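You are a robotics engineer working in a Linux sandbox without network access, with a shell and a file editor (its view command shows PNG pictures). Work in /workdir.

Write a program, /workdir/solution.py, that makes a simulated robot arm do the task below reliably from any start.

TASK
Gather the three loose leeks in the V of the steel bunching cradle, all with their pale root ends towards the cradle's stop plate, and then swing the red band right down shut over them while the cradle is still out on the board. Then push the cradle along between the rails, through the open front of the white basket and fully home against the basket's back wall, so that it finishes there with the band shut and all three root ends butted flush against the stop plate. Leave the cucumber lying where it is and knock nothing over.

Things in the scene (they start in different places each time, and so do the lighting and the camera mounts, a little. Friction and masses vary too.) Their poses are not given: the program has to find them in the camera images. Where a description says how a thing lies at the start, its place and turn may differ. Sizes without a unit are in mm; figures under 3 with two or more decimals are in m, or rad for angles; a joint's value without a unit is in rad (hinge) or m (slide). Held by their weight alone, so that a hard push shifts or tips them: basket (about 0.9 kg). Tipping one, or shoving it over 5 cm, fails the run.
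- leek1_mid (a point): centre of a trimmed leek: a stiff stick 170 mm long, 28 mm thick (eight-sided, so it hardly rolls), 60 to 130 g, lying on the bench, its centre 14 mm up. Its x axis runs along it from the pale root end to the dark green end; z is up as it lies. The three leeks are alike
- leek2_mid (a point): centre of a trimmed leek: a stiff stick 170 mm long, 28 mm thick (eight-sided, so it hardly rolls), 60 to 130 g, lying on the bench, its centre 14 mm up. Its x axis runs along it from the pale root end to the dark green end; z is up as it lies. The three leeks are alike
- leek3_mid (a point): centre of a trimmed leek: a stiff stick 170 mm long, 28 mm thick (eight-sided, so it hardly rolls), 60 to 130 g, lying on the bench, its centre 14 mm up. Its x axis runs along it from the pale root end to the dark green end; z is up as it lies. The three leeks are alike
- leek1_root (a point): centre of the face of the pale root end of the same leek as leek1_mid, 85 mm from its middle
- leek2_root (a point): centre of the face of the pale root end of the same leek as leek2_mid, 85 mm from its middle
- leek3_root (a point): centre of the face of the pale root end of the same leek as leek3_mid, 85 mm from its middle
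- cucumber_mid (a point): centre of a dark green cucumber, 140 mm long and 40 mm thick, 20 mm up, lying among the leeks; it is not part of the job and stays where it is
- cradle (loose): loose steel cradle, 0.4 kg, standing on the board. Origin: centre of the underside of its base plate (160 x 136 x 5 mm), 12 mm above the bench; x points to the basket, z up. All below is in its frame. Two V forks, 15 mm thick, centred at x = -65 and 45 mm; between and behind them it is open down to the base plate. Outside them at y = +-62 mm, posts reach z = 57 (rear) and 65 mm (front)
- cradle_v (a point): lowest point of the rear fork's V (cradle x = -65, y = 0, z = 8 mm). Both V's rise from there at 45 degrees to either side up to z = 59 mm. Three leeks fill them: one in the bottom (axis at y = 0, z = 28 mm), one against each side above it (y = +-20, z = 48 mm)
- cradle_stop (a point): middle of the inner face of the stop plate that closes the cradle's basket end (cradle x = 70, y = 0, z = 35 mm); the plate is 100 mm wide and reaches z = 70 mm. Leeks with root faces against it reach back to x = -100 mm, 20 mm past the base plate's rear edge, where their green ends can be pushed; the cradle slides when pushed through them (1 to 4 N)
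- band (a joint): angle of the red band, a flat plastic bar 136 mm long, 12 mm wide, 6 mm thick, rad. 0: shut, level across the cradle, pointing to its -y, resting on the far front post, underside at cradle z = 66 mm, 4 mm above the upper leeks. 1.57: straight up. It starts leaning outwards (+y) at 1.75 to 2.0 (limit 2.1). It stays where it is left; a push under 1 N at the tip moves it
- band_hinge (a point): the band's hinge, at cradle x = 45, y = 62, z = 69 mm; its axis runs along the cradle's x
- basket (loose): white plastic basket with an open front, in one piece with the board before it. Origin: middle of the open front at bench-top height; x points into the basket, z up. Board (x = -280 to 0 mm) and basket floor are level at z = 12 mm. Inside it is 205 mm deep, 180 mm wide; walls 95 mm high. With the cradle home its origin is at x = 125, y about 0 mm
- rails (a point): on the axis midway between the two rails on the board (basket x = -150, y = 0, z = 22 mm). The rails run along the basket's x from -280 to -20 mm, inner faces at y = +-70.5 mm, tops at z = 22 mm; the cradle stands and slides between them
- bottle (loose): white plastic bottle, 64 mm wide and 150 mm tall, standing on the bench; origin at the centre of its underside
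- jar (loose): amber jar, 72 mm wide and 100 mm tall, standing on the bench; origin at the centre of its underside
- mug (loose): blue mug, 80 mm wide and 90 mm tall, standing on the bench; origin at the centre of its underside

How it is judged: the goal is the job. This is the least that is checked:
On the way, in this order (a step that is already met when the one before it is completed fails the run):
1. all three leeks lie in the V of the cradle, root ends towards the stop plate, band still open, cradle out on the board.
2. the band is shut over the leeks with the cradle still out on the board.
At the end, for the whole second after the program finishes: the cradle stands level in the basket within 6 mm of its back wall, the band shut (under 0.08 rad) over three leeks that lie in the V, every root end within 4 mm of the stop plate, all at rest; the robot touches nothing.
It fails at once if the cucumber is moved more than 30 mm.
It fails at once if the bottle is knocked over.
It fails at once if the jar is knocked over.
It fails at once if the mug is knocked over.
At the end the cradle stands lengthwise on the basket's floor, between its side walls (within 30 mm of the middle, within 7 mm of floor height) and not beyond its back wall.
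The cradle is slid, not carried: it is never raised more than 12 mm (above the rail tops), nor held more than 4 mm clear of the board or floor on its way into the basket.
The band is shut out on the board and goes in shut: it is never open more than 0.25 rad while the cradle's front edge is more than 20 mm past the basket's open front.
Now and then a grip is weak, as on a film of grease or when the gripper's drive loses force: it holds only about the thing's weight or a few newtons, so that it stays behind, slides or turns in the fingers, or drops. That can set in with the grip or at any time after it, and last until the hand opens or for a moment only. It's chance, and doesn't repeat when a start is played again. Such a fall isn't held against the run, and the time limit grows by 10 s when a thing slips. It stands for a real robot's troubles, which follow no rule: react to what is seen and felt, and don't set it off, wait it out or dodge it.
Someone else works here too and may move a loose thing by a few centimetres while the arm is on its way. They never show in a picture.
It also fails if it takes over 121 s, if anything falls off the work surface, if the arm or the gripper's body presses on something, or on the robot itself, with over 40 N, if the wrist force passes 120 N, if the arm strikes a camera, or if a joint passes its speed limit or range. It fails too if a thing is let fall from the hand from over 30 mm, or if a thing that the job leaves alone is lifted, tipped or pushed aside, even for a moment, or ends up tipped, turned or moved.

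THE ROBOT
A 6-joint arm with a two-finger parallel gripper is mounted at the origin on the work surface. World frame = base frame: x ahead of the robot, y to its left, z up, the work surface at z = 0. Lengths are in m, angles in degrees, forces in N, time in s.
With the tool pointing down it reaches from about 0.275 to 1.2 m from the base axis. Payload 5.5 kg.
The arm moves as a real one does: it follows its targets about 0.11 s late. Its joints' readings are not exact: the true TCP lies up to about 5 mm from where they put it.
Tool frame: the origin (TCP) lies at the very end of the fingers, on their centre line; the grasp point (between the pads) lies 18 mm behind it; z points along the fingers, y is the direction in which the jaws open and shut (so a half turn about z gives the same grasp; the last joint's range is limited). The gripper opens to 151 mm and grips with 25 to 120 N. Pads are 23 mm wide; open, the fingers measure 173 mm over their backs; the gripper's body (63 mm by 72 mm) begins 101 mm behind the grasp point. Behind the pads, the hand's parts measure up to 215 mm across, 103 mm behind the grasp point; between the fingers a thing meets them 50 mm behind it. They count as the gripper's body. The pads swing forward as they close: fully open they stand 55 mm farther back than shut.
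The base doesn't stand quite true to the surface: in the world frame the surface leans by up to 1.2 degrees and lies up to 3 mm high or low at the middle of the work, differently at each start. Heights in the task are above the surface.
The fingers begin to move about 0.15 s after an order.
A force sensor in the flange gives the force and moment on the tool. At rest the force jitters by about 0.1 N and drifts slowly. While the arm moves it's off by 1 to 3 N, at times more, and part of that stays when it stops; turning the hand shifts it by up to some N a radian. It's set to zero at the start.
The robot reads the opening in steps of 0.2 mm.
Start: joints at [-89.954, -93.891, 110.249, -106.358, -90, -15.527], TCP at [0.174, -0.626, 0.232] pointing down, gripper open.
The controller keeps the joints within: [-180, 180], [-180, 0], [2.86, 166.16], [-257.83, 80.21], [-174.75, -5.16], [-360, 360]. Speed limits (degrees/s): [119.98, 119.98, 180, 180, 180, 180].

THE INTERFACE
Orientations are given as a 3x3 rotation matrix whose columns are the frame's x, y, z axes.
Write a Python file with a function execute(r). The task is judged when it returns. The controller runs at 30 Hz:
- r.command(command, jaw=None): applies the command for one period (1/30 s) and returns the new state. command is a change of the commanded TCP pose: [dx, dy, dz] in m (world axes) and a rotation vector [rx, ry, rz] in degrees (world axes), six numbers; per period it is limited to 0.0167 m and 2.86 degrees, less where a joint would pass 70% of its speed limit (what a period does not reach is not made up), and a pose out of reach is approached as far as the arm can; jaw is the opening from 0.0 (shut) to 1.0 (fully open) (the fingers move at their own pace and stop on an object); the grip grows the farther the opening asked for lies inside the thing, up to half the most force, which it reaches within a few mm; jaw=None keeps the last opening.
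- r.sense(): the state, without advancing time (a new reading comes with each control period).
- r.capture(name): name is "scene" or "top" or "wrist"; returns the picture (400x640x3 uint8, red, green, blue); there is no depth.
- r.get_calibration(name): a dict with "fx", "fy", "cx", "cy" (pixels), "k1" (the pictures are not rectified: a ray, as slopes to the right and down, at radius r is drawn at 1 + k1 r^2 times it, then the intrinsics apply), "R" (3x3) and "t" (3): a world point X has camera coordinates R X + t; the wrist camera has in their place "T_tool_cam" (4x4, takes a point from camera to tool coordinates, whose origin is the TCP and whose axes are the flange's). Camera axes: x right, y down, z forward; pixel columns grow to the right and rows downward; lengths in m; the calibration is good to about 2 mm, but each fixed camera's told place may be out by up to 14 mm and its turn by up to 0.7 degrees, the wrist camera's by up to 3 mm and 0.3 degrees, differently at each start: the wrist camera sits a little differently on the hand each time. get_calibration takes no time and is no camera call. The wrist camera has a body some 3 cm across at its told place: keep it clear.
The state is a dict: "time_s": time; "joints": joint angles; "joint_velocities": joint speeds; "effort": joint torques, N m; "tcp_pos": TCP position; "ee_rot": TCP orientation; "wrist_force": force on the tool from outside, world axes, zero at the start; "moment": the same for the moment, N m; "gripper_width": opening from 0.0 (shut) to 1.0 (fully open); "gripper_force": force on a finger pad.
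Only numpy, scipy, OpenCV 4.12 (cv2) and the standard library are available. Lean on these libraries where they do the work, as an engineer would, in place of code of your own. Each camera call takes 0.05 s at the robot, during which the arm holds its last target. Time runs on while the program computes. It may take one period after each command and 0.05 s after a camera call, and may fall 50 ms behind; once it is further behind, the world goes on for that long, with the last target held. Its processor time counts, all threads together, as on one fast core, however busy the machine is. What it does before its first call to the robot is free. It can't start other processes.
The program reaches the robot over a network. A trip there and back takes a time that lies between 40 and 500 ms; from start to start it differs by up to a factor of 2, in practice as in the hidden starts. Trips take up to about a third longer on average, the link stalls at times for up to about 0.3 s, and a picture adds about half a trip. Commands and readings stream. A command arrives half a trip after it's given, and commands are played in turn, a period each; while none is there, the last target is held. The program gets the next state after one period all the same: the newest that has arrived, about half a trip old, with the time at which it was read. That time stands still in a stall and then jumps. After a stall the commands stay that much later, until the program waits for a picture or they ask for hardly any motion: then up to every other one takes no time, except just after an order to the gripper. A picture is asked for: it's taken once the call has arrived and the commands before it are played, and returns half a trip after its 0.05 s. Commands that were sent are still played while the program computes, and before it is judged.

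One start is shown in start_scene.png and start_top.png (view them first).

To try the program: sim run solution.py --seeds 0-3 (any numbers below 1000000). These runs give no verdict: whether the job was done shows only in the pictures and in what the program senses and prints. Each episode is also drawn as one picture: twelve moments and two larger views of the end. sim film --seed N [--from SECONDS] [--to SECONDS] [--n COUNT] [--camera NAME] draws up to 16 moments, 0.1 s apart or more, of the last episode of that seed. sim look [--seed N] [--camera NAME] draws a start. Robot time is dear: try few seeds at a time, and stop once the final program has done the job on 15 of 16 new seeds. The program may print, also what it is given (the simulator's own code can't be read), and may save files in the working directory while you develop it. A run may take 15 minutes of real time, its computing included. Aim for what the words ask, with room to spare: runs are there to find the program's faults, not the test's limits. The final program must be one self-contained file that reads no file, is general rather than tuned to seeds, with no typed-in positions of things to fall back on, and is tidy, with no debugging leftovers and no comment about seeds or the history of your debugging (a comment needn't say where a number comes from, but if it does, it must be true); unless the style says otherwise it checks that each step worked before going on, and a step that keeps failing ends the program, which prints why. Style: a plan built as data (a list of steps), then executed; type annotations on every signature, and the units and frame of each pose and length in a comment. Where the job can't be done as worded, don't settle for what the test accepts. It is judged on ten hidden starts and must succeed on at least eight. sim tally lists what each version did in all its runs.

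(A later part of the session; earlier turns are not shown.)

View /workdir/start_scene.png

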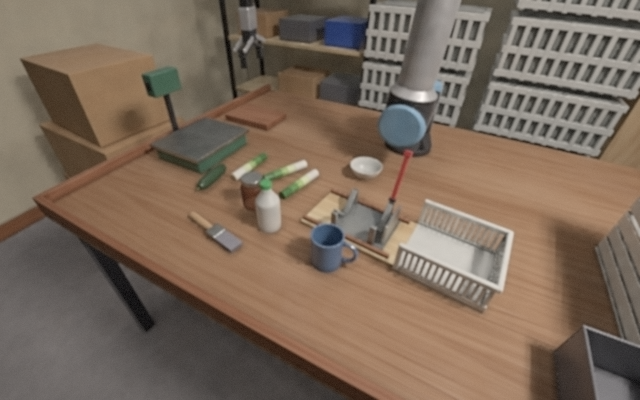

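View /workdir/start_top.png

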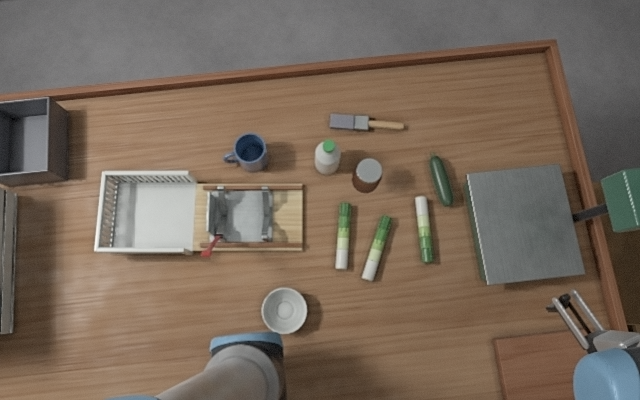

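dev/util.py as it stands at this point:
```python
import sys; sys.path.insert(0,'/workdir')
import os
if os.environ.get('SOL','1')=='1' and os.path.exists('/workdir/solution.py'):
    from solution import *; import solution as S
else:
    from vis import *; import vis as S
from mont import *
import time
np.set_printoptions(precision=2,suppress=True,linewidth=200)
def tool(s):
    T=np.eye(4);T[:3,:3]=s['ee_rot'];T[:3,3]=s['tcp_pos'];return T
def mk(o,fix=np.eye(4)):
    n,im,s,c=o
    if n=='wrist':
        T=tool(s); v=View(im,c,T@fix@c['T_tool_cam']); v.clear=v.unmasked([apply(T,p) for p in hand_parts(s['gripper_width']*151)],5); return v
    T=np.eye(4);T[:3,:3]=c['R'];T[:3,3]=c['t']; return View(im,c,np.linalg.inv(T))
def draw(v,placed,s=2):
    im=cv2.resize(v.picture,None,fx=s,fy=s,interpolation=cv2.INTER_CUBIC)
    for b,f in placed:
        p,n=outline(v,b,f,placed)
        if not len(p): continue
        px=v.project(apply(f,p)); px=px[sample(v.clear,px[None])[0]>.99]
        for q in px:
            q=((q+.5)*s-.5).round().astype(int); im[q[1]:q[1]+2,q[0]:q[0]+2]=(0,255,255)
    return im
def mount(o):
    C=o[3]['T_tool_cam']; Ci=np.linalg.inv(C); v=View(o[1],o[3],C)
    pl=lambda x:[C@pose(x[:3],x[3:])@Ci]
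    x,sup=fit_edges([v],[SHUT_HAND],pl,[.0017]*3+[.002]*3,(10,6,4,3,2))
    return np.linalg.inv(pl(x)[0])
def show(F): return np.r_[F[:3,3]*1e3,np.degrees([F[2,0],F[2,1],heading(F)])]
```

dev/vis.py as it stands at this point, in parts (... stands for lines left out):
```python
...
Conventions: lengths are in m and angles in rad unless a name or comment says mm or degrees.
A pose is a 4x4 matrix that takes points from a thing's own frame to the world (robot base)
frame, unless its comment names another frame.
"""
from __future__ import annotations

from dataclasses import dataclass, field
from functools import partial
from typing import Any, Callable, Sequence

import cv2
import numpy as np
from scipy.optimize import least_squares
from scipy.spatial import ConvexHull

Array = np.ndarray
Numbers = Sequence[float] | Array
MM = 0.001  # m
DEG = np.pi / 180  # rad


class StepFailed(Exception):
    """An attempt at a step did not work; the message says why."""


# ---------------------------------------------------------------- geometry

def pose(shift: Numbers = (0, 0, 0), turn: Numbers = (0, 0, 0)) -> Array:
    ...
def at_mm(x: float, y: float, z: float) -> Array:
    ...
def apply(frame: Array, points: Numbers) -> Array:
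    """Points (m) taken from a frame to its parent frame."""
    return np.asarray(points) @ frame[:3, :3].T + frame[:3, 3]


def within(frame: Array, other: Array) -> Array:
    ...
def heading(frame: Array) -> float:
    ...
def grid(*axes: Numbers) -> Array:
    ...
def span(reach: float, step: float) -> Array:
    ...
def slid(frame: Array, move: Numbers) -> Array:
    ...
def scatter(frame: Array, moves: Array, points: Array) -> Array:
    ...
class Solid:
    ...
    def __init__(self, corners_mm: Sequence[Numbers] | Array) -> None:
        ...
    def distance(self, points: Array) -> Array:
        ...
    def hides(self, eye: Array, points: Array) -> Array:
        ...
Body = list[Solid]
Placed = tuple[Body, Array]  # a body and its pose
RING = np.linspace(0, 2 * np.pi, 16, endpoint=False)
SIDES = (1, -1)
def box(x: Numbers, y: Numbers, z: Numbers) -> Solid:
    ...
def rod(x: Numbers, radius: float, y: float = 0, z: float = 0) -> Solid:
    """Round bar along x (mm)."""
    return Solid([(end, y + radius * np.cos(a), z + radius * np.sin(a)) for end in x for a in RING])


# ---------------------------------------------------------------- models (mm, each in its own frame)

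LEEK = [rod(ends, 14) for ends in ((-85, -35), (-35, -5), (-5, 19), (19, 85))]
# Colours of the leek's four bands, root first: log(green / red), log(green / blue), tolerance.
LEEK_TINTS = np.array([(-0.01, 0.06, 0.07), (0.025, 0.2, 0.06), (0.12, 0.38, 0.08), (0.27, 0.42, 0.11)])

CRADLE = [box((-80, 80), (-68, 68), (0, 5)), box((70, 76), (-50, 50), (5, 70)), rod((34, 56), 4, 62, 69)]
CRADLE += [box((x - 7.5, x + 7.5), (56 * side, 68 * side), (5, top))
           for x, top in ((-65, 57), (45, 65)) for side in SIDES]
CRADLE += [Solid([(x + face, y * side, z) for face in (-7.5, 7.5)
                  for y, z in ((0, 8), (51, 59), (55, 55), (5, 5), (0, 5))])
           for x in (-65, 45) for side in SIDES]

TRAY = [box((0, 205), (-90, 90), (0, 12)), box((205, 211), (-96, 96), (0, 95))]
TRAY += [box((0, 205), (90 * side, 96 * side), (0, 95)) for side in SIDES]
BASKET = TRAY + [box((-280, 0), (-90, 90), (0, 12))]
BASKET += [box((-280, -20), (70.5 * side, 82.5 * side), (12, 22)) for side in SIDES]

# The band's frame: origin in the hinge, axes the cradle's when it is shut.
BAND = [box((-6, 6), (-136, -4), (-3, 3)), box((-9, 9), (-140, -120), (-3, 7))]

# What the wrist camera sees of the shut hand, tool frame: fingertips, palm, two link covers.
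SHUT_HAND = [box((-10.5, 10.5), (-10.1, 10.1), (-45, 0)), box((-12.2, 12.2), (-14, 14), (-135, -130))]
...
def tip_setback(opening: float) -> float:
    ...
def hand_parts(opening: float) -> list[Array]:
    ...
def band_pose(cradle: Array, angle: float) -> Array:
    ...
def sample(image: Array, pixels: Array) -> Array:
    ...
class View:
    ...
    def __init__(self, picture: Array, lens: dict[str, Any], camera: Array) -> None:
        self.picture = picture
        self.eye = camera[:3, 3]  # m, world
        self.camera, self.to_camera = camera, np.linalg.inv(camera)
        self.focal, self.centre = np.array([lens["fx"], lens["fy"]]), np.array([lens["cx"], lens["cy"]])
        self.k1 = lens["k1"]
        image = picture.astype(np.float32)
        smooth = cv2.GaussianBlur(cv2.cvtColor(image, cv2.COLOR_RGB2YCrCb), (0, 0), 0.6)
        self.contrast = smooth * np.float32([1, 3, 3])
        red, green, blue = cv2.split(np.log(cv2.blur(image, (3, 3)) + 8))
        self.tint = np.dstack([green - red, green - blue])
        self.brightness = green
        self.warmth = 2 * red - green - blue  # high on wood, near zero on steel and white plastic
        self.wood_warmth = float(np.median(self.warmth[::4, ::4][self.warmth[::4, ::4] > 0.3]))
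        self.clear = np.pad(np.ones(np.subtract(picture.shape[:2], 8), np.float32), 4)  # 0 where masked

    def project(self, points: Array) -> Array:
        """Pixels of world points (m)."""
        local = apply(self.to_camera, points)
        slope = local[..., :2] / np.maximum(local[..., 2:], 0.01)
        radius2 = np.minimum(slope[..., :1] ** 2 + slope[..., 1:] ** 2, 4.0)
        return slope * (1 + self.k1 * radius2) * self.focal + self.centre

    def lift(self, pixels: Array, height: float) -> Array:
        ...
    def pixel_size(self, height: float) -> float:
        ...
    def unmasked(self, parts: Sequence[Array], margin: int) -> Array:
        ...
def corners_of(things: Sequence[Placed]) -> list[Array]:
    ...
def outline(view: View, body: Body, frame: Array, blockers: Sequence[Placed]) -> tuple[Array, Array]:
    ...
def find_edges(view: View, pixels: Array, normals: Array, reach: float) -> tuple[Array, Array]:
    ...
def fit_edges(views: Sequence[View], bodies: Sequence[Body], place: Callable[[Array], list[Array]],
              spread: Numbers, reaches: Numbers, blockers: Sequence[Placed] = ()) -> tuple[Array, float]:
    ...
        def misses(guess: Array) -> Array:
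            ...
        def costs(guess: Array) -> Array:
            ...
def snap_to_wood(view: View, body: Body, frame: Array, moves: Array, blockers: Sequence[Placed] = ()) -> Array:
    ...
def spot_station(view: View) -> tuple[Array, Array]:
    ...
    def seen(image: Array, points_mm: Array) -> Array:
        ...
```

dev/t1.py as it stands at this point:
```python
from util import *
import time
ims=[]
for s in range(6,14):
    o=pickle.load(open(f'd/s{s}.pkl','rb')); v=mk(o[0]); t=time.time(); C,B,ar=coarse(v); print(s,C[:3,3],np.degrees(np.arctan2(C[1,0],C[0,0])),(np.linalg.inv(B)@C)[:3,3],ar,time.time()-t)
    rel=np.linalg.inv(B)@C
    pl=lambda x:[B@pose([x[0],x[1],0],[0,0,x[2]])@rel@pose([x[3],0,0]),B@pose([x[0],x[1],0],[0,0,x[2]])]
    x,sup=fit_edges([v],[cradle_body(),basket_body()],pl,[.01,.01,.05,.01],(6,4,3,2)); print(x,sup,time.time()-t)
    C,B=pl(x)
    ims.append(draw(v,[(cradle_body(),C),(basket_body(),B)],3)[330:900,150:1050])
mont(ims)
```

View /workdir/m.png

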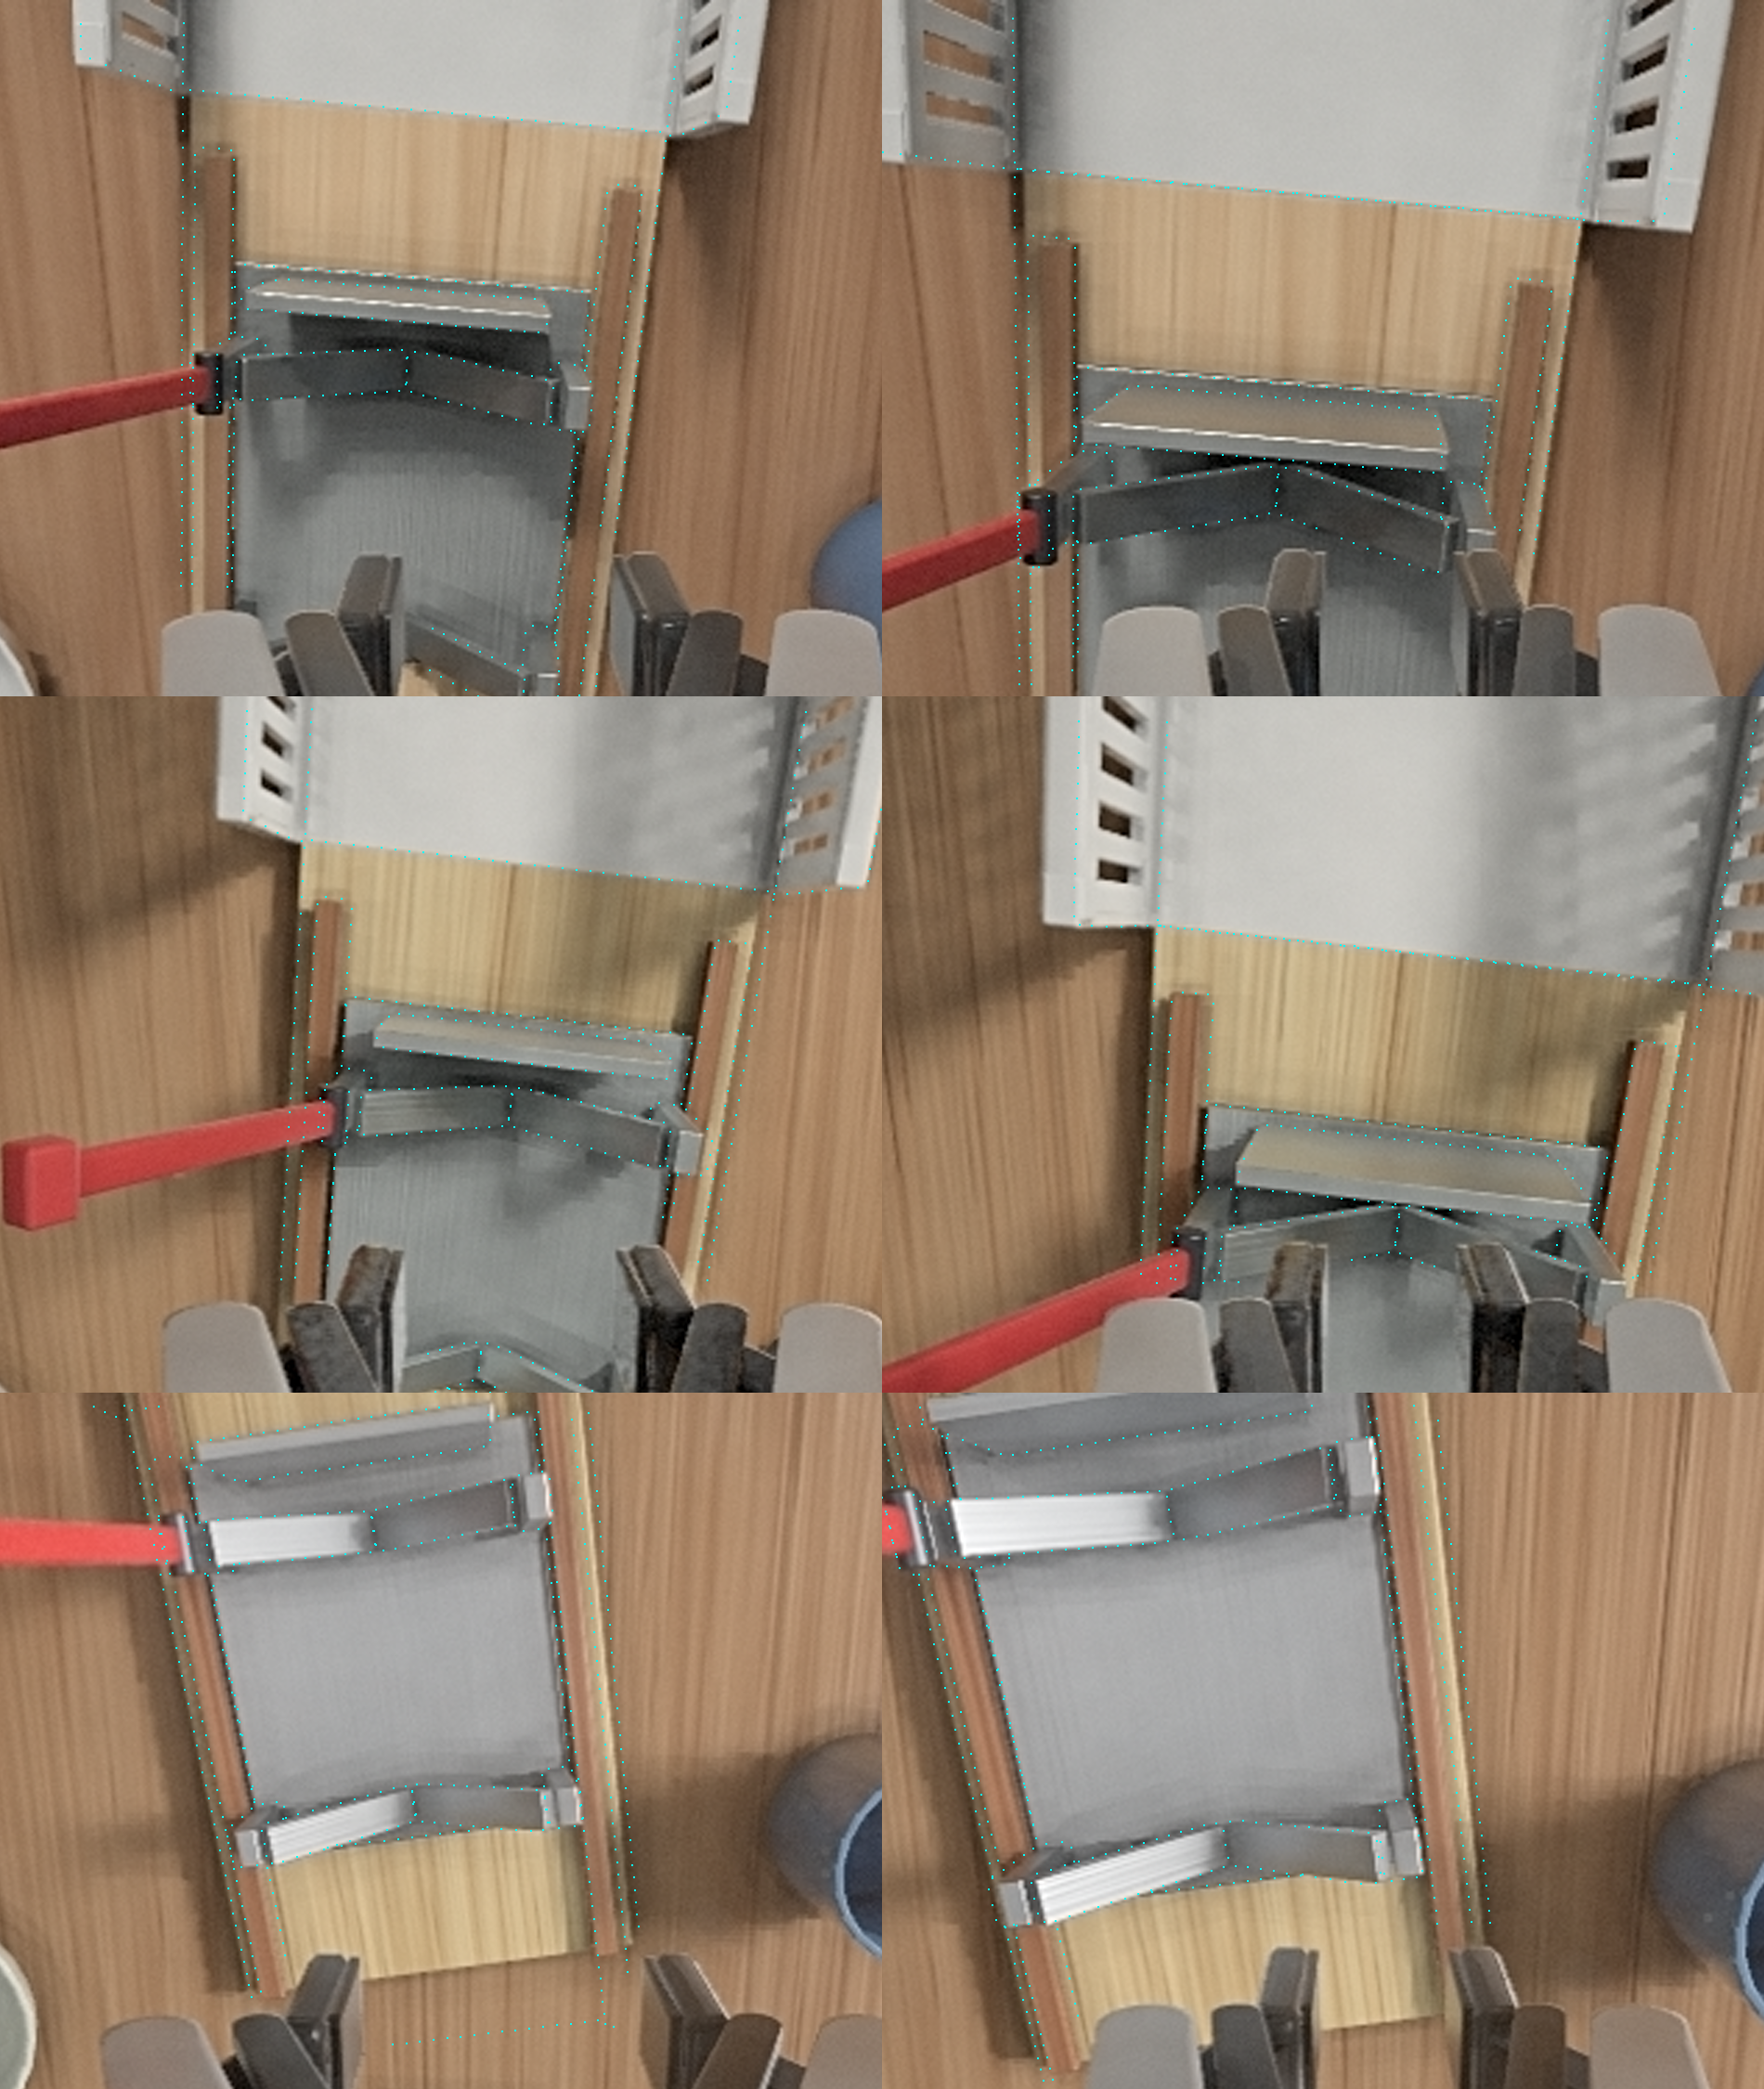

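```bash
cd /workdir/dev; export OMP_NUM_THREADS=1 OPENBLAS_NUM_THREADS=1; python3 - <<'E'
s=open('vis.py').read()
s=s.replace("""    return np.asarray(points) @ frame[:3, :3].T + frame[:3, 3]""","""    points = np.asarray(points, float)
    return (points.reshape(-1, 3) @ frame[:3, :3].T + frame[:3, 3]).reshape(points.shape)""")
open('vis.py','w').write(s)
E
cat > shape.py <<'E'
from util import *
cv2.setNumThreads(1)
from multiprocessing import Pool
names='rail board wall stop p0 p1 pt arm hr hl armw'.split()
def bodies(q):
    ro,bw,wo,st,p0,p1,pt,arm,hr,hl,aw=q
    Cr=[box((-80,80),(-68,68),(0,5)),box((70,st),(-50,50),(5,70)),rod((45-hl,45+hl),hr,62,69)]
    Cr+=[box((x-pt,x+pt),(p0*s,p1*s),(5,top)) for x,top in((-65,57),(45,65)) for s in SIDES]
    Cr+=[Solid([(x+f,y*s,z) for f in(-7.5,7.5) for y,z in((0,8),(aw,aw+8),(aw+arm,aw+8-arm),(2*arm-3,5),(0,5))]) for x in(-65,45) for s in SIDES]
    T=[box((0,205),(-90,90),(0,12)),box((205,205+wo-90),(-wo,wo),(0,95))]+[box((0,205),(90*s,wo*s),(0,95)) for s in SIDES]
    return T+[box((-280,0),(-bw,bw),(0,12))]+[box((-280,-20),(70.5*s,ro*s),(12,22)) for s in SIDES],Cr
keep=pickle.load(open('keep.pkl','rb')); V={}
for s,B,C,fix in keep:
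    o=pickle.load(open(f'd/s{s}.pkl' if s>1 else 'd/p1.pkl','rb')); V[s]=[mk(x,fix) for x in (o[2:] if s>1 else [o[k] for k in (3,8,9,12,13)])]
P={s:(B if s>1 else B@at_mm(25,0,0),C) for s,B,C,_ in keep}
def fit(views,B,C,re,q):
    rel=within(B,C)
    def pl(x):
        b=B@at_mm(-100,0,0)@pose(x[:3],x[3:6])@at_mm(100,0,0); return [b,slid(b@rel,x[6:])]
    x,sup=fit_edges(views,bodies(q),pl,[.005,.005,.004,.012,.012,.03,.005,.002,.015],re); return *pl(x),sup
def cost(a):
    q,P,sg=a; bs=bodies(q);c=n=0
    for s in P:
        pl=list(zip(bs,P[s]))
        for v in V[s]:
            for b,f in pl:
                p,nn=outline(v,b,f,pl); px=v.project(apply(f,p)); k=sample(v.clear,px[None])[0]>.99
                d,w=find_edges(v,px[k],nn[k],3); c+=(w*np.exp(-(d/sg)**2)).sum(); n+=k.sum()
    return c/n
def job(a):
    s,q,BC=a; return fit(V[s],*BC,(4,3,2,2),q)
q=np.array([80.5,90,100,76,57,67,7.5,4,4,11,51.])
with Pool(4) as pool:
  for it in range(3):
    P={s:r[:2] for s,r in zip(P,pool.map(job,[(s,q,P[s]) for s in P]))}
    for k in range(len(q)):
        ds=np.arange(-3,4.1)*(0.6 if it==0 else .3); qs=[q+d*np.eye(len(q))[k] for d in ds]
        c=np.array(pool.map(cost,[(t,P,1.) for t in qs])); q=qs[c.argmax()]
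        if it==2: print(names[k],q[k].round(2),(c*1000).round())
    print(q,c.max())
for s in P:
    B,C,sup=fit(V[s],*P[s],(3,2,2),q); print(s,show(C),show(within(B,C)),round(sup,2))
    for v in V[s]:
        b,c,sup=fit([v],B,C,(3,2,2),q); print('     ',show(within(C,c)),round(sup,2))
pickle.dump(P,open('P.pkl','wb'))
E
time python3 shape.py
```

```text
[ 81.1  89.4 100.   76.   57.   67.    7.5   4.6   5.2   9.8  52.8] 0.43116838205385793
[ 81.1  88.8 100.3  75.4  57.   67.    7.2   4.9   5.2   9.8  52.5] 0.4653694667237523
rail 81.1 [472. 476. 479. 479. 475. 470. 463. 456.]
board 88.5 [475. 480. 481. 479. 472. 462. 451. 442.]
wall 100.6 [463. 469. 476. 481. 482. 477. 470. 464.]
stop 75.4 [479. 481. 481. 482. 481. 480. 478. 476.]
p0 57.0 [479. 480. 481. 482. 478. 478. 478. 477.]
p1 67.0 [478. 480. 481. 482. 481. 480. 479. 478.]
pt 7.2 [479. 480. 481. 482. 481. 481. 480. 479.]
arm 4.9 [471. 473. 477. 482. 481. 479. 476. 472.]
hr 5.2 [479. 480. 481. 482. 482. 481. 480. 479.]
hl 10.1 [481. 481. 481. 482. 482. 481. 481. 480.]
armw 52.5 [478. 478. 478. 482. 481. 481. 480. 480.]
[ 81.1  88.5 100.6  75.4  57.   67.    7.2   4.9   5.2  10.1  52.5] 0.4817291903081134
6 [579.1   67.08  16.24  -0.57   0.65  87.51] [-111.43   -0.2    12.      0.     -0.      0.19] 0.57
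      [ 2.35  2.53 -3.99  0.51  0.1   0.64] 0.72
      [-0.32 -0.29 -1.09  0.08 -0.03  0.14] 0.73
      [ 0.24 -0.81 -1.03  0.25 -0.02  0.17] 0.72
7 [510.55  46.87  18.82  -0.22  -0.64  86.24] [-140.22    3.1    12.     -0.     -0.      1.16] 0.57
      [-0.42  1.68  0.02  0.18  0.31  0.01] 0.65
      [ 0.02 -1.55 -0.6   0.23 -0.06 -0.28] 0.71
      [ 0.72 -2.16 -0.4   0.37 -0.01 -0.59] 0.69
8 [525.16  33.37  12.94  -0.65   0.07  94.67] [-116.6     0.11   12.      0.      0.      0.38] 0.63
      [ 1.55  1.68 -3.59  0.17  0.33  0.17] 0.71
      [-0.17 -0.96  0.21 -0.09  0.02 -0.  ] 0.69
      [ 0.3  -0.89  0.11  0.06  0.05 -0.18] 0.67
9 [525.32  44.71  11.09  -0.71   0.26  95.09] [-122.55    1.07   12.      0.     -0.      0.92] 0.6
      [-0.    0.7  -1.79  0.12  0.11  0.14] 0.65
      [ 0.03 -0.43  0.64 -0.13  0.1   0.07] 0.65
      [ 0.08 -0.43  0.21  0.03  0.12 -0.14] 0.63
10 [568.98  42.51  16.75  -0.32   0.47  84.55] [-130.68   -0.88   12.      0.      0.      0.98] 0.66
      [ 1.7   1.41 -2.98  0.37  0.23  0.2 ] 0.7
      [ 0.11 -1.15 -0.94 -0.02  0.13 -0.03] 0.77
      [-0.15 -1.31 -1.14  0.24 -0.02 -0.02] 0.75
11 [525.6  -13.06   7.02  -0.2   -0.36  81.75] [-145.93    5.23   12.      0.      0.     -0.13] 0.51
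      [ 1.19  1.17 -3.14 -0.16  0.13 -0.26] 0.69
      [ 0.87 -3.41  1.6  -0.41 -0.38 -0.26] 0.72
      [ 0.5  -0.77  1.17 -0.18 -0.37  0.19] 0.69
12 [550.41  28.72  12.21  -1.12  -1.08  83.86] [-137.01   -0.95   12.     -0.      0.     -0.04] 0.65
      [ 2.88  1.76 -3.31  0.46  0.19  0.34] 0.67
      [-0.34 -0.15 -0.32 -0.08  0.21 -0.1 ] 0.75
      [ 0.18 -0.1  -0.84  0.22  0.05 -0.22] 0.76
13 [537.76  51.39  13.94  -0.24  -0.36  85.2 ] [-148.59    0.85   12.     -0.      0.     -0.19] 0.63
      [ 0.2   1.31 -2.22  0.22  0.54  0.17] 0.75
      [ 0.16 -0.33  0.44 -0.02  0.01  0.01] 0.69
      [ 0.27 -0.15  0.74  0.04  0.36 -0.05] 0.69
1 [518.35  64.23  12.22  -0.18   0.77  97.29] [-137.51    0.56   12.     -0.      0.     -0.11] 0.53
      [0.15 2.6  0.28 0.01 0.03 0.24] 0.63
      [-0.65  0.32 -1.01 -0.11 -0.01  0.1 ] 0.7
      [-0.26  0.19 -1.14 -0.09 -0.24  0.15] 0.69
      [-0.25 -0.58 -0.39 -0.03  0.4   0.  ] 0.77
      [ 1.97 -1.94 -0.69 -0.04 -0.29  0.21] 0.69

real	0m49.047s
user	2m20.393s
sys	0m2.647s
```

```bash
cd /workdir/dev; python3 - <<'E'
s=open('vis.py').read()
s=s.replace("box((70, 76), (-50, 50), (5, 70)), rod((34, 56), 4, 62, 69)]","box((70, 75.5), (-50, 50), (5, 70)), rod((35, 55), 5.2, 62, 69)]")
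s=s.replace("box((x - 7.5, x + 7.5), (56 * side, 68 * side)","box((x - 7.2, x + 7.2), (57 * side, 67 * side)")
s=s.replace("((0, 8), (51, 59), (55, 55), (5, 5), (0, 5))","((0, 8), (52.5, 60.5), (57.4, 55.6), (6.8, 5), (0, 5))")
s=s.replace("box((205, 211), (-96, 96), (0, 95))","box((205, 215.5), (-100.5, 100.5), (0, 95))").replace("(90 * side, 96 * side)","(90 * side, 100.5 * side)")
s=s.replace("box((-280, 0), (-90, 90), (0, 12))","box((-280, 0), (-88.5, 88.5), (0, 12))").replace("82.5 * side","81 * side")
s=s.replace("""        self.wood_warmth =""","""        self.wood_warmth =""")
s=s.replace("from functools import partial","from functools import cached_property, partial")
s=s.replace('''    def project(self''','''    @cached_property
    def leek_bands(self) -> list[Array]:
        """For each of the leek's colour bands, how like it every pixel is (0 to 1)."""
        return [np.exp(-0.5 * ((self.tint[0] - red) ** 2 + (self.tint[1] - blue) ** 2) / tolerance**2)
                for red, blue, tolerance in LEEK_TINTS]

    def project(self''')
s=s.replace("self.tint = np.dstack([green - red, green - blue])","self.tint = (green - red, green - blue)")
s=s.replace("LEEK_TINTS = np.array([(-0.01, 0.06, 0.07), (0.025, 0.2, 0.06), (0.12, 0.38, 0.08), (0.27, 0.42, 0.11)])",
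"""LEEK_TINTS = [(-0.01, 0.06, 0.08), (0.025, 0.2, 0.07), (0.12, 0.38, 0.1), (0.27, 0.42, 0.13)]
# Where each band's colour is sampled (m, leek frame).
LEEK_PROBES = [grid(xs, (-9, 0, 9), [7]) * MM
               for xs in ((-81, -70, -55, -40), (-31, -20, -9), (-1, 7, 14), (26, 45, 65, 81))]""")
s+='''

def locate_station(views: Sequence[View], basket: Array, cradle: Array, load: Sequence[Placed] = (),
                   held: Sequence[Placed] = (), level: bool = False) -> tuple[Array, Array]:
    """Refine nearly right poses of the basket and the cradle; with `level`, their height and lean too.

    `load` are things on the cradle (poses in its frame), `held` things in the hand (world poses).
    """
    on_board = within(basket, cradle)

    def place(x: Array) -> list[Array]:
        moved = basket @ at_mm(-100, 0, 0) @ pose(x[:3], x[3:6]) @ at_mm(100, 0, 0)
        return [moved, slid(moved @ on_board, x[6:])]

    free = 1.0 if level else 0.001
    spread = (4 * MM, 4 * MM, 4 * MM * free, 0.7 * DEG * free, 0.7 * DEG * free, 1.5 * DEG, 4 * MM, 2 * MM, 0.8 * DEG)
    blockers = [*held, *((body, cradle @ frame) for body, frame in load)]
    x, support = fit_edges(views, [BASKET, CRADLE], place, spread, (6, 4, 3, 2), blockers)
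    if support < 0.35:
        raise StepFailed(f"the cradle's outline does not match the picture ({support:.0%})")
    basket, cradle = place(x)
    return basket, cradle


def leek_match(view: View, clear: Array, leek: Array, moves: Array) -> Array:
    """How well a leek's colours match (0 to 1) for each `slid` move; masked spots count as undecided."""
    total = np.zeros(len(moves))
    for likeness, probes in zip(view.leek_bands, LEEK_PROBES):
        pixels = view.project(scatter(leek, moves, probes))
        seen = sample(clear, pixels)
        total += (sample(likeness, pixels) * seen + 0.4 * (1 - seen)).sum(1)
    return total / sum(map(len, LEEK_PROBES))


def best_leek(view: View, clear: Array, guesses: Sequence[Array], moves: Array) -> tuple[Array, float]:
    """The best matching leek pose among some guesses and their `slid` moves, and its match."""
    scores = np.array([leek_match(view, clear, guess, moves) for guess in guesses])
    guess, move = np.unravel_index(scores.argmax(), scores.shape)
    return slid(guesses[guess], moves[move]), float(scores.max())


def raised_leeks(view: View, leek: Array, rises: Numbers, pitches: Numbers) -> list[Array]:
    """Leek poses at the same spot in the picture but higher (m) and pitched (rad)."""
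    ray = (view.eye - leek[:3, 3]) / (view.eye[2] - leek[2, 3])
    return [pose(ray * rise) @ leek @ pose(turn=(0, pitch, 0)) for rise in rises for pitch in pitches]


def spot_leeks(view: View, bench: Array, known: Sequence[Placed] = (), aloft: bool = False) -> list[Array]:
    """Rough poses of the leeks in a picture other than the `known`; with `aloft`, also ones off the bench.

    `bench` is any frame whose xy plane is the bench top.
    """
    clear = view.unmasked(corners_of(known), 2)
    level = bench @ at_mm(0, 0, 14)
    stride = max(round(6 * MM / view.pixel_size(level[2, 3])), 1)
    turns = np.arange(0, 360, 8) * DEG
    moves = []
    for band, middle in ((1, -20 * MM), (2, 7 * MM)):
        likeness = cv2.erode(view.leek_bands[band] * clear, np.ones((stride + 1, stride + 1)))[::stride, ::stride]
        green = cv2.dilate(view.leek_bands[3][::stride, ::stride], np.ones((21, 21)))
        likeness = likeness * (green > 0.5)
        order = np.argsort(-likeness, axis=None)[:min(120, np.count_nonzero(likeness > 0.35))]
        rows, columns = np.unravel_index(order, likeness.shape)
        spots = apply(np.linalg.inv(level), view.lift(stride * np.c_[columns, rows], level[2, 3] + 10 * MM))
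        turn = np.tile(turns, len(spots))
        centres = np.repeat(spots[:, :2], len(turns), 0) - middle * np.c_[np.cos(turn), np.sin(turn)]
        moves.append(np.c_[centres, turn])
    moves = np.vstack(moves)
    nudges = grid(span(6 * MM, 3 * MM), span(4 * MM, 2 * MM), span(4 * DEG, 2 * DEG))
    leeks: list[Array] = []
    while len(moves) and len(leeks) < 3:
        scores = leek_match(view, clear, level, moves)
        leek = slid(level, moves[scores.argmax()])
        moves = moves[scores > 0.45]
        guesses = raised_leeks(view, leek, (0, 0.025, 0.05, 0.075), span(20 * DEG, 10 * DEG)) if aloft else [leek]
        leek, score = best_leek(view, clear, guesses, nudges)
        if score < LEEK_SEEN:
            break
        leeks.append(leek)
        clear = clear * view.unmasked(corners_of([(LEEK, leek)]), 2)
    return leeks


def locate_leek(views: Sequence[View], leek: Array, spread: Numbers, blockers: Sequence[Placed] = (),
                reaches: Numbers = (7, 4, 3, 2)) -> tuple[Array, float]:
    """Refine a nearly right leek pose and give its edge support.

    `spread`: likely errors along, across and up (m), and in pitch and yaw (rad), leek frame.
    """
    def place(x: Array) -> list[Array]:
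        return [leek @ pose(x[:3], (0, 0, x[4])) @ pose(turn=(0, x[3], 0))]

    x, support = fit_edges(views, [LEEK], place, spread, reaches, blockers)
    return place(x)[0], support


def band_angle(view: View, cradle: Array) -> float:
    """The band's angle (rad) that best covers the red in a picture."""
    red = np.clip((view.warmth / view.wood_warmth - 1.3) / 0.3, -1, 1) * view.clear
    probes = grid((-3, 0, 3), np.arange(-135, -10, 3.0), [3]) * MM
    angles = np.arange(0, 2.11, 0.02)
    cover = sample(red, view.project(np.array([apply(band_pose(cradle, a), probes) for a in angles]))).mean(1)
    return float(angles[cover.argmax()])
'''
s=s.replace("DEG = np.pi / 180  # rad\n","DEG = np.pi / 180  # rad\nLEEK_SEEN = 0.6\n")
open('vis.py','w').write(s)
E
cat > t3.py <<'E'
from util import *
cv2.setNumThreads(1)
P=pickle.load(open('P.pkl','rb')); fx={k[0]:k[3] for k in pickle.load(open('keep.pkl','rb'))}
ims=[];L=[]
for s in list(range(6,14))+[1]:
    o=pickle.load(open(f'd/s{s}.pkl' if s>1 else 'd/p1.pkl','rb')); B,C=P[s]
    t=time.time(); spot_station(mk(o[0])); print(s,'station',round(time.time()-t,2))
    for k in ((0,2) if s>1 else (0,3,4,5)):
        t=time.time(); v=mk(o[k],fx[s]); ls=spot_leeks(v,B,aloft=k>0); print(s,k,round(time.time()-t,2),[round(float(leek_match(v,v.clear,l,np.zeros((1,3)))[0]),2) for l in ls])
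        if k:
            r=[]
            for l in ls:
                t=time.time(); l2,sup=locate_leek([v],l,(.005,.004,.012,.1,.06)); print('    ',show(within(B,l)),show(within(B,l2)),round(sup,2),round(time.time()-t,2)); r.append(l2); L.append((s,k,l2))
            if s in(7,9,10,12,1) and len(ims)<6: ims.append(draw(v,[(LEEK,l) for l in r],2)[:560,300:1200])
mont(ims); pickle.dump(L,open('L.pkl','wb'))
E
OMP_NUM_THREADS=1 python3 t3.py
```

```text
6 station 0.41
6 0 0.16 [0.85, 0.81, 0.78]
6 2 0.18 [0.89, 0.9]
     [-620.27   98.36   14.     -0.      0.   -110.  ] [-621.71   99.21   10.68    1.13    0.   -108.48] 0.85 0.05
     [-518.68  -35.1    13.48    9.94   -0.35 -101.97] [-519.19  -35.45   11.84    6.73   -0.53 -100.91] 0.88 0.06
7 station 0.25
7 0 0.13 [0.83, 0.83, 0.77]
7 2 0.2 [0.93, 0.95, 0.8]
     [-559.24  -51.14   15.03  -19.55    1.37  100.26] [-561.12  -47.81   15.3   -18.66    1.59  100.93] 0.77 0.06
     [-646.35  -27.41   14.      9.95    0.    -88.  ] [-648.53  -28.26   15.66    6.35    0.09  -88.55] 0.81 0.06
     [-398.51    0.77   14.      9.95   -0.   -112.  ] [-398.37   -0.12   11.42    8.79   -0.24 -110.63] 0.77 0.06
8 station 0.26
8 0 0.17 [0.88, 0.85, 0.84]
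8 2 0.2 [0.93, 0.88]
     [-574.52  126.02   14.     -0.      0.    -92.  ] [-577.7   124.02   15.04    1.16   -0.    -91.11] 0.84 0.06
     [-358.92  -12.62   38.98   19.55    1.37 -100.26] [-358.44   -9.85   34.1    15.02    1.29  -99.9 ] 0.64 0.07
9 station 0.16
9 0 0.15 [0.87, 0.83, 0.79]
9 2 0.2 [0.94, 0.94, 0.86]
     [-582.32   23.56   14.      9.95    0.   -120.  ] [-582.98   25.78   14.51    6.11    0.19 -121.11] 0.83 0.06
     [-663.53   97.8    14.     -0.      0.   -108.  ] [-665.2    97.6    16.45    0.21    0.   -108.02] 0.87 0.05
     [-372.25   29.82   14.52   -9.94   -0.35   77.97] [-372.31   30.99   12.83   -6.85   -0.3    78.28] 0.71 0.06
10 station 0.21
10 0 0.17 [0.85, 0.81, 0.75]
10 2 0.24 [0.92, 0.78, 0.77]
     [-607.69  -47.61   14.      9.93   -0.69  -91.94] [-610.13  -46.69   12.38    6.56   -0.59  -92.58] 0.8 0.04
     [-540.42   47.04   14.     -0.     -0.    -96.  ] [-542.56   47.38   16.29    0.07   -0.    -95.24] 0.9 0.03
     [-449.87   42.43   14.     19.6     0.     88.  ] [-452.48   40.56   20.97   16.89   -0.37   89.13] 0.95 0.03
11 station 0.2
11 0 0.1 [0.78, 0.79, 0.78]
11 2 0.09 [0.92, 0.86]
     [-600.85  -22.67   39.22    9.93   -0.69  -75.94] [-603.93  -24.01   38.21    7.25   -0.65  -76.25] 0.76 0.03
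     [-357.27    5.36   14.     19.58    0.68   85.87] [-355.68    3.22   20.49   16.34    0.99   84.98] 0.86 0.03
12 station 0.15
12 0 0.08 [0.86, 0.87, 0.8]
12 2 0.09 [0.91, 0.8, 0.76]
     [-363.41  -19.15   14.     -0.     -0.   -100.  ] [-363.46  -18.05   11.63    0.17   -0.    -99.21] 0.94 0.03
     [-500.45    9.22   14.      0.      0.    -78.  ] [-502.57    9.72   11.87   -3.48   -0.    -79.55] 0.89 0.03
     [-440.46   31.39   15.04   -9.93   -0.69   99.94] [-442.04   31.09    9.84   -9.18   -0.68  100.  ] 0.84 0.04
13 station 0.17
13 0 0.08 [0.74, 0.73, 0.7]
13 2 0.1 [0.95, 0.9, 0.68]
     [-605.41  -78.27   14.52    9.94   -0.35  -85.97] [-607.44  -77.39   14.66    5.34   -0.02  -87.88] 0.8 0.03
     [-384.84   -2.56   14.      9.93    0.69  -92.06] [-383.94   -3.71   12.74    3.26    0.54  -91.07] 0.88 0.03
     [-474.16   36.75   16.05  -19.6    -0.     88.  ] [-471.69   39.82   17.36  -20.78   -0.82   85.42] 0.82 0.03
1 station 0.2
1 0 0.1 [0.88, 0.86, 0.85]
1 3 0.12 [0.93, 0.93, 0.9]
     [-650.76  114.77   14.52   -9.95   -0.     72.  ] [-653.69  116.84   17.46   -3.76   -0.39   69.79] 0.82 0.04
     [-362.59   49.92   14.      9.95   -0.   -104.  ] [-361.59   50.17   14.24    2.86   -0.41 -101.63] 0.83 0.03
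     [-456.38   -6.72   14.      9.94   -0.35 -117.97] [-457.66   -7.61   14.71    4.07   -0.56 -116.8 ] 0.88 0.03
1 4 0.09 [0.84, 0.66]
     [-456.06   -9.17   14.      9.94   -0.35 -117.97] [-457.48   -8.14   15.13    2.88   -0.57 -116.73] 0.85 0.03
     [-371.66   41.3    39.1    19.55    1.37 -108.26] [-370.86   42.32   36.51   20.44    1.59 -108.98] 0.57 0.03
1 5 0.12 [0.9, 0.89, 0.92]
     [-649.25  117.27   14.      0.     -0.     68.  ] [-653.63  117.46   15.99    0.36   -0.     68.13] 0.9 0.04
     [-456.53   -6.74   14.     -0.      0.   -116.  ] [-457.29   -7.87   14.4     0.1    -0.   -116.44] 0.87 0.03
     [-360.51   51.22   14.      0.     -0.   -100.  ] [-360.36   50.72   11.7    -0.07   -0.   -100.81] 0.82 0.03
```

```bash
cd /workdir/dev; cat > t4.py <<'E'
from util import *
cv2.setNumThreads(1)
P=pickle.load(open('P.pkl','rb')); fx={k[0]:k[3] for k in pickle.load(open('keep.pkl','rb'))}
items=[]
for s in list(range(6,14))+[1]:
    o=pickle.load(open(f'd/s{s}.pkl' if s>1 else 'd/p1.pkl','rb')); B,C=P[s]
    for k in ((2,) if s>1 else (3,5)):
        v=mk(o[k],fx[s])
        for l in spot_leeks(v,B):
            if leek_match(v,v.clear,l,np.zeros((1,3)))[0]>.82: items.append([s,v,l,B])
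def body(q): return [rod(e,r) for e,r in zip(((-85,q[0]),(q[0],q[1]),(q[1],q[2]),(q[2],q[3])),q[4:])]
def cost(q):
    b=body(q);c=0;n=0
    for s,v,l,B in items:
        p,nn=outline(v,b,l,[(b,l)]);px=v.project(apply(l,p));d,w=find_edges(v,px,nn,3);c+=(w*np.exp(-(d/.8)**2)).sum();n+=len(p)
    return c/n
q=np.array([-35,-5,19,85,14,14,14,14.])
for it in range(4):
    S.LEEK[:]=body(q)
    for i in items: i[2],_=locate_leek([i[1]],i[2],(.005,.004,.005,1e-5,.06))
    for k in (0,1,2,4,5,6,7):
        qs=[q+d*np.eye(8)[k] for d in np.arange(-5,6)*(.5 if k<4 else .12)]; c=[cost(t) for t in qs]; q=qs[np.argmax(c)]
    print(q,max(c))
for s,v,l,B in items:
    l2,sup=locate_leek([v],l,(.005,.004,.012,.2,.06),reaches=(3,2,2,2)); print(s,show(within(B,l)),show(within(B,l2))[2:4],round(sup,2))
ims=[]
for s,v,l,B in items[::3][:6]:
    c=(v.project(l[:3,3])*4).astype(int); im=np.pad(draw(v,[(S.LEEK,l)],4),((400,400),(400,400),(0,0))); ims.append(im[c[1]:c[1]+800,c[0]+200:c[0]+600])
mont(ims,3)
E
OMP_NUM_THREADS=1 python3 t4.py
```

View /workdir/m.png

```text
[-35.    -5.5   20.    85.    14.12  14.    14.    13.88] 0.7353227303335674
[-35.    -5.5   20.    85.    14.12  14.12  14.    13.88] 0.7522892461313775
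[-35.    -5.5   20.    85.    14.12  14.12  14.    13.88] 0.7588650005039143
[-35.    -5.5   20.    85.    14.12  14.12  14.12  14.  ] 0.7609173746446604
6 [-622.1   100.11    9.48    0.      0.   -109.11] [7.82 2.21] 0.93
6 [-519.69  -35.16    8.88    0.      0.   -102.25] [8.14 2.94] 0.92
7 [-563.99  -46.65    6.02   -0.     -0.     95.52] [5.13 0.11] 0.93
7 [-652.91  -25.34    6.73   -0.      0.    -91.63] [3.12 1.6 ] 0.88
8 [-578.89  125.19   12.02    0.     -0.    -91.48] [12.49  0.91] 0.88
8 [-356.27   -9.48   12.76    0.     -0.    -98.21] [14.27  2.58] 0.9
9 [-583.49   26.02   13.18    0.      0.   -123.61] [12.87  1.13] 0.87
9 [-666.2    98.37   14.59    0.      0.   -108.26] [15.07  0.78] 0.91
9 [-371.9    32.9    11.26    0.      0.     78.79] [10.69  0.02] 0.84
10 [-612.08  -46.4     7.8     0.      0.    -95.34] [7.4  0.46] 0.9
11 [-617.57  -17.51   13.64    0.     -0.    -79.81] [12.87  1.32] 0.85
11 [-355.52    3.09   10.3     0.      0.     84.71] [ 8.95 -0.25] 0.9
12 [-363.29  -17.81   10.51    0.     -0.    -99.13] [10.43  0.72] 0.95
13 [-609.26  -77.01    9.81    0.     -0.    -89.83] [ 9.78 -0.03] 0.92
13 [-384.02   -3.94   13.63   -0.      0.    -90.66] [14.6 -1.3] 0.95
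1 [-655.19  118.13   12.88    0.      0.     68.29] [11.45  3.04] 0.95
1 [-361.09   50.25   12.67   -0.      0.   -100.77] [12.99  0.1 ] 0.93
1 [-457.46   -7.42   12.83    0.      0.   -116.53] [12.75 -0.01] 0.94
1 [-655.83  118.89   11.44   -0.     -0.     68.49] [10.48 -0.8 ] 0.95
1 [-457.27   -7.86   13.97    0.      0.   -116.47] [14.3   0.55] 0.93
1 [-360.73   50.3    12.55    0.     -0.   -100.82] [13.65  0.55] 0.9
```

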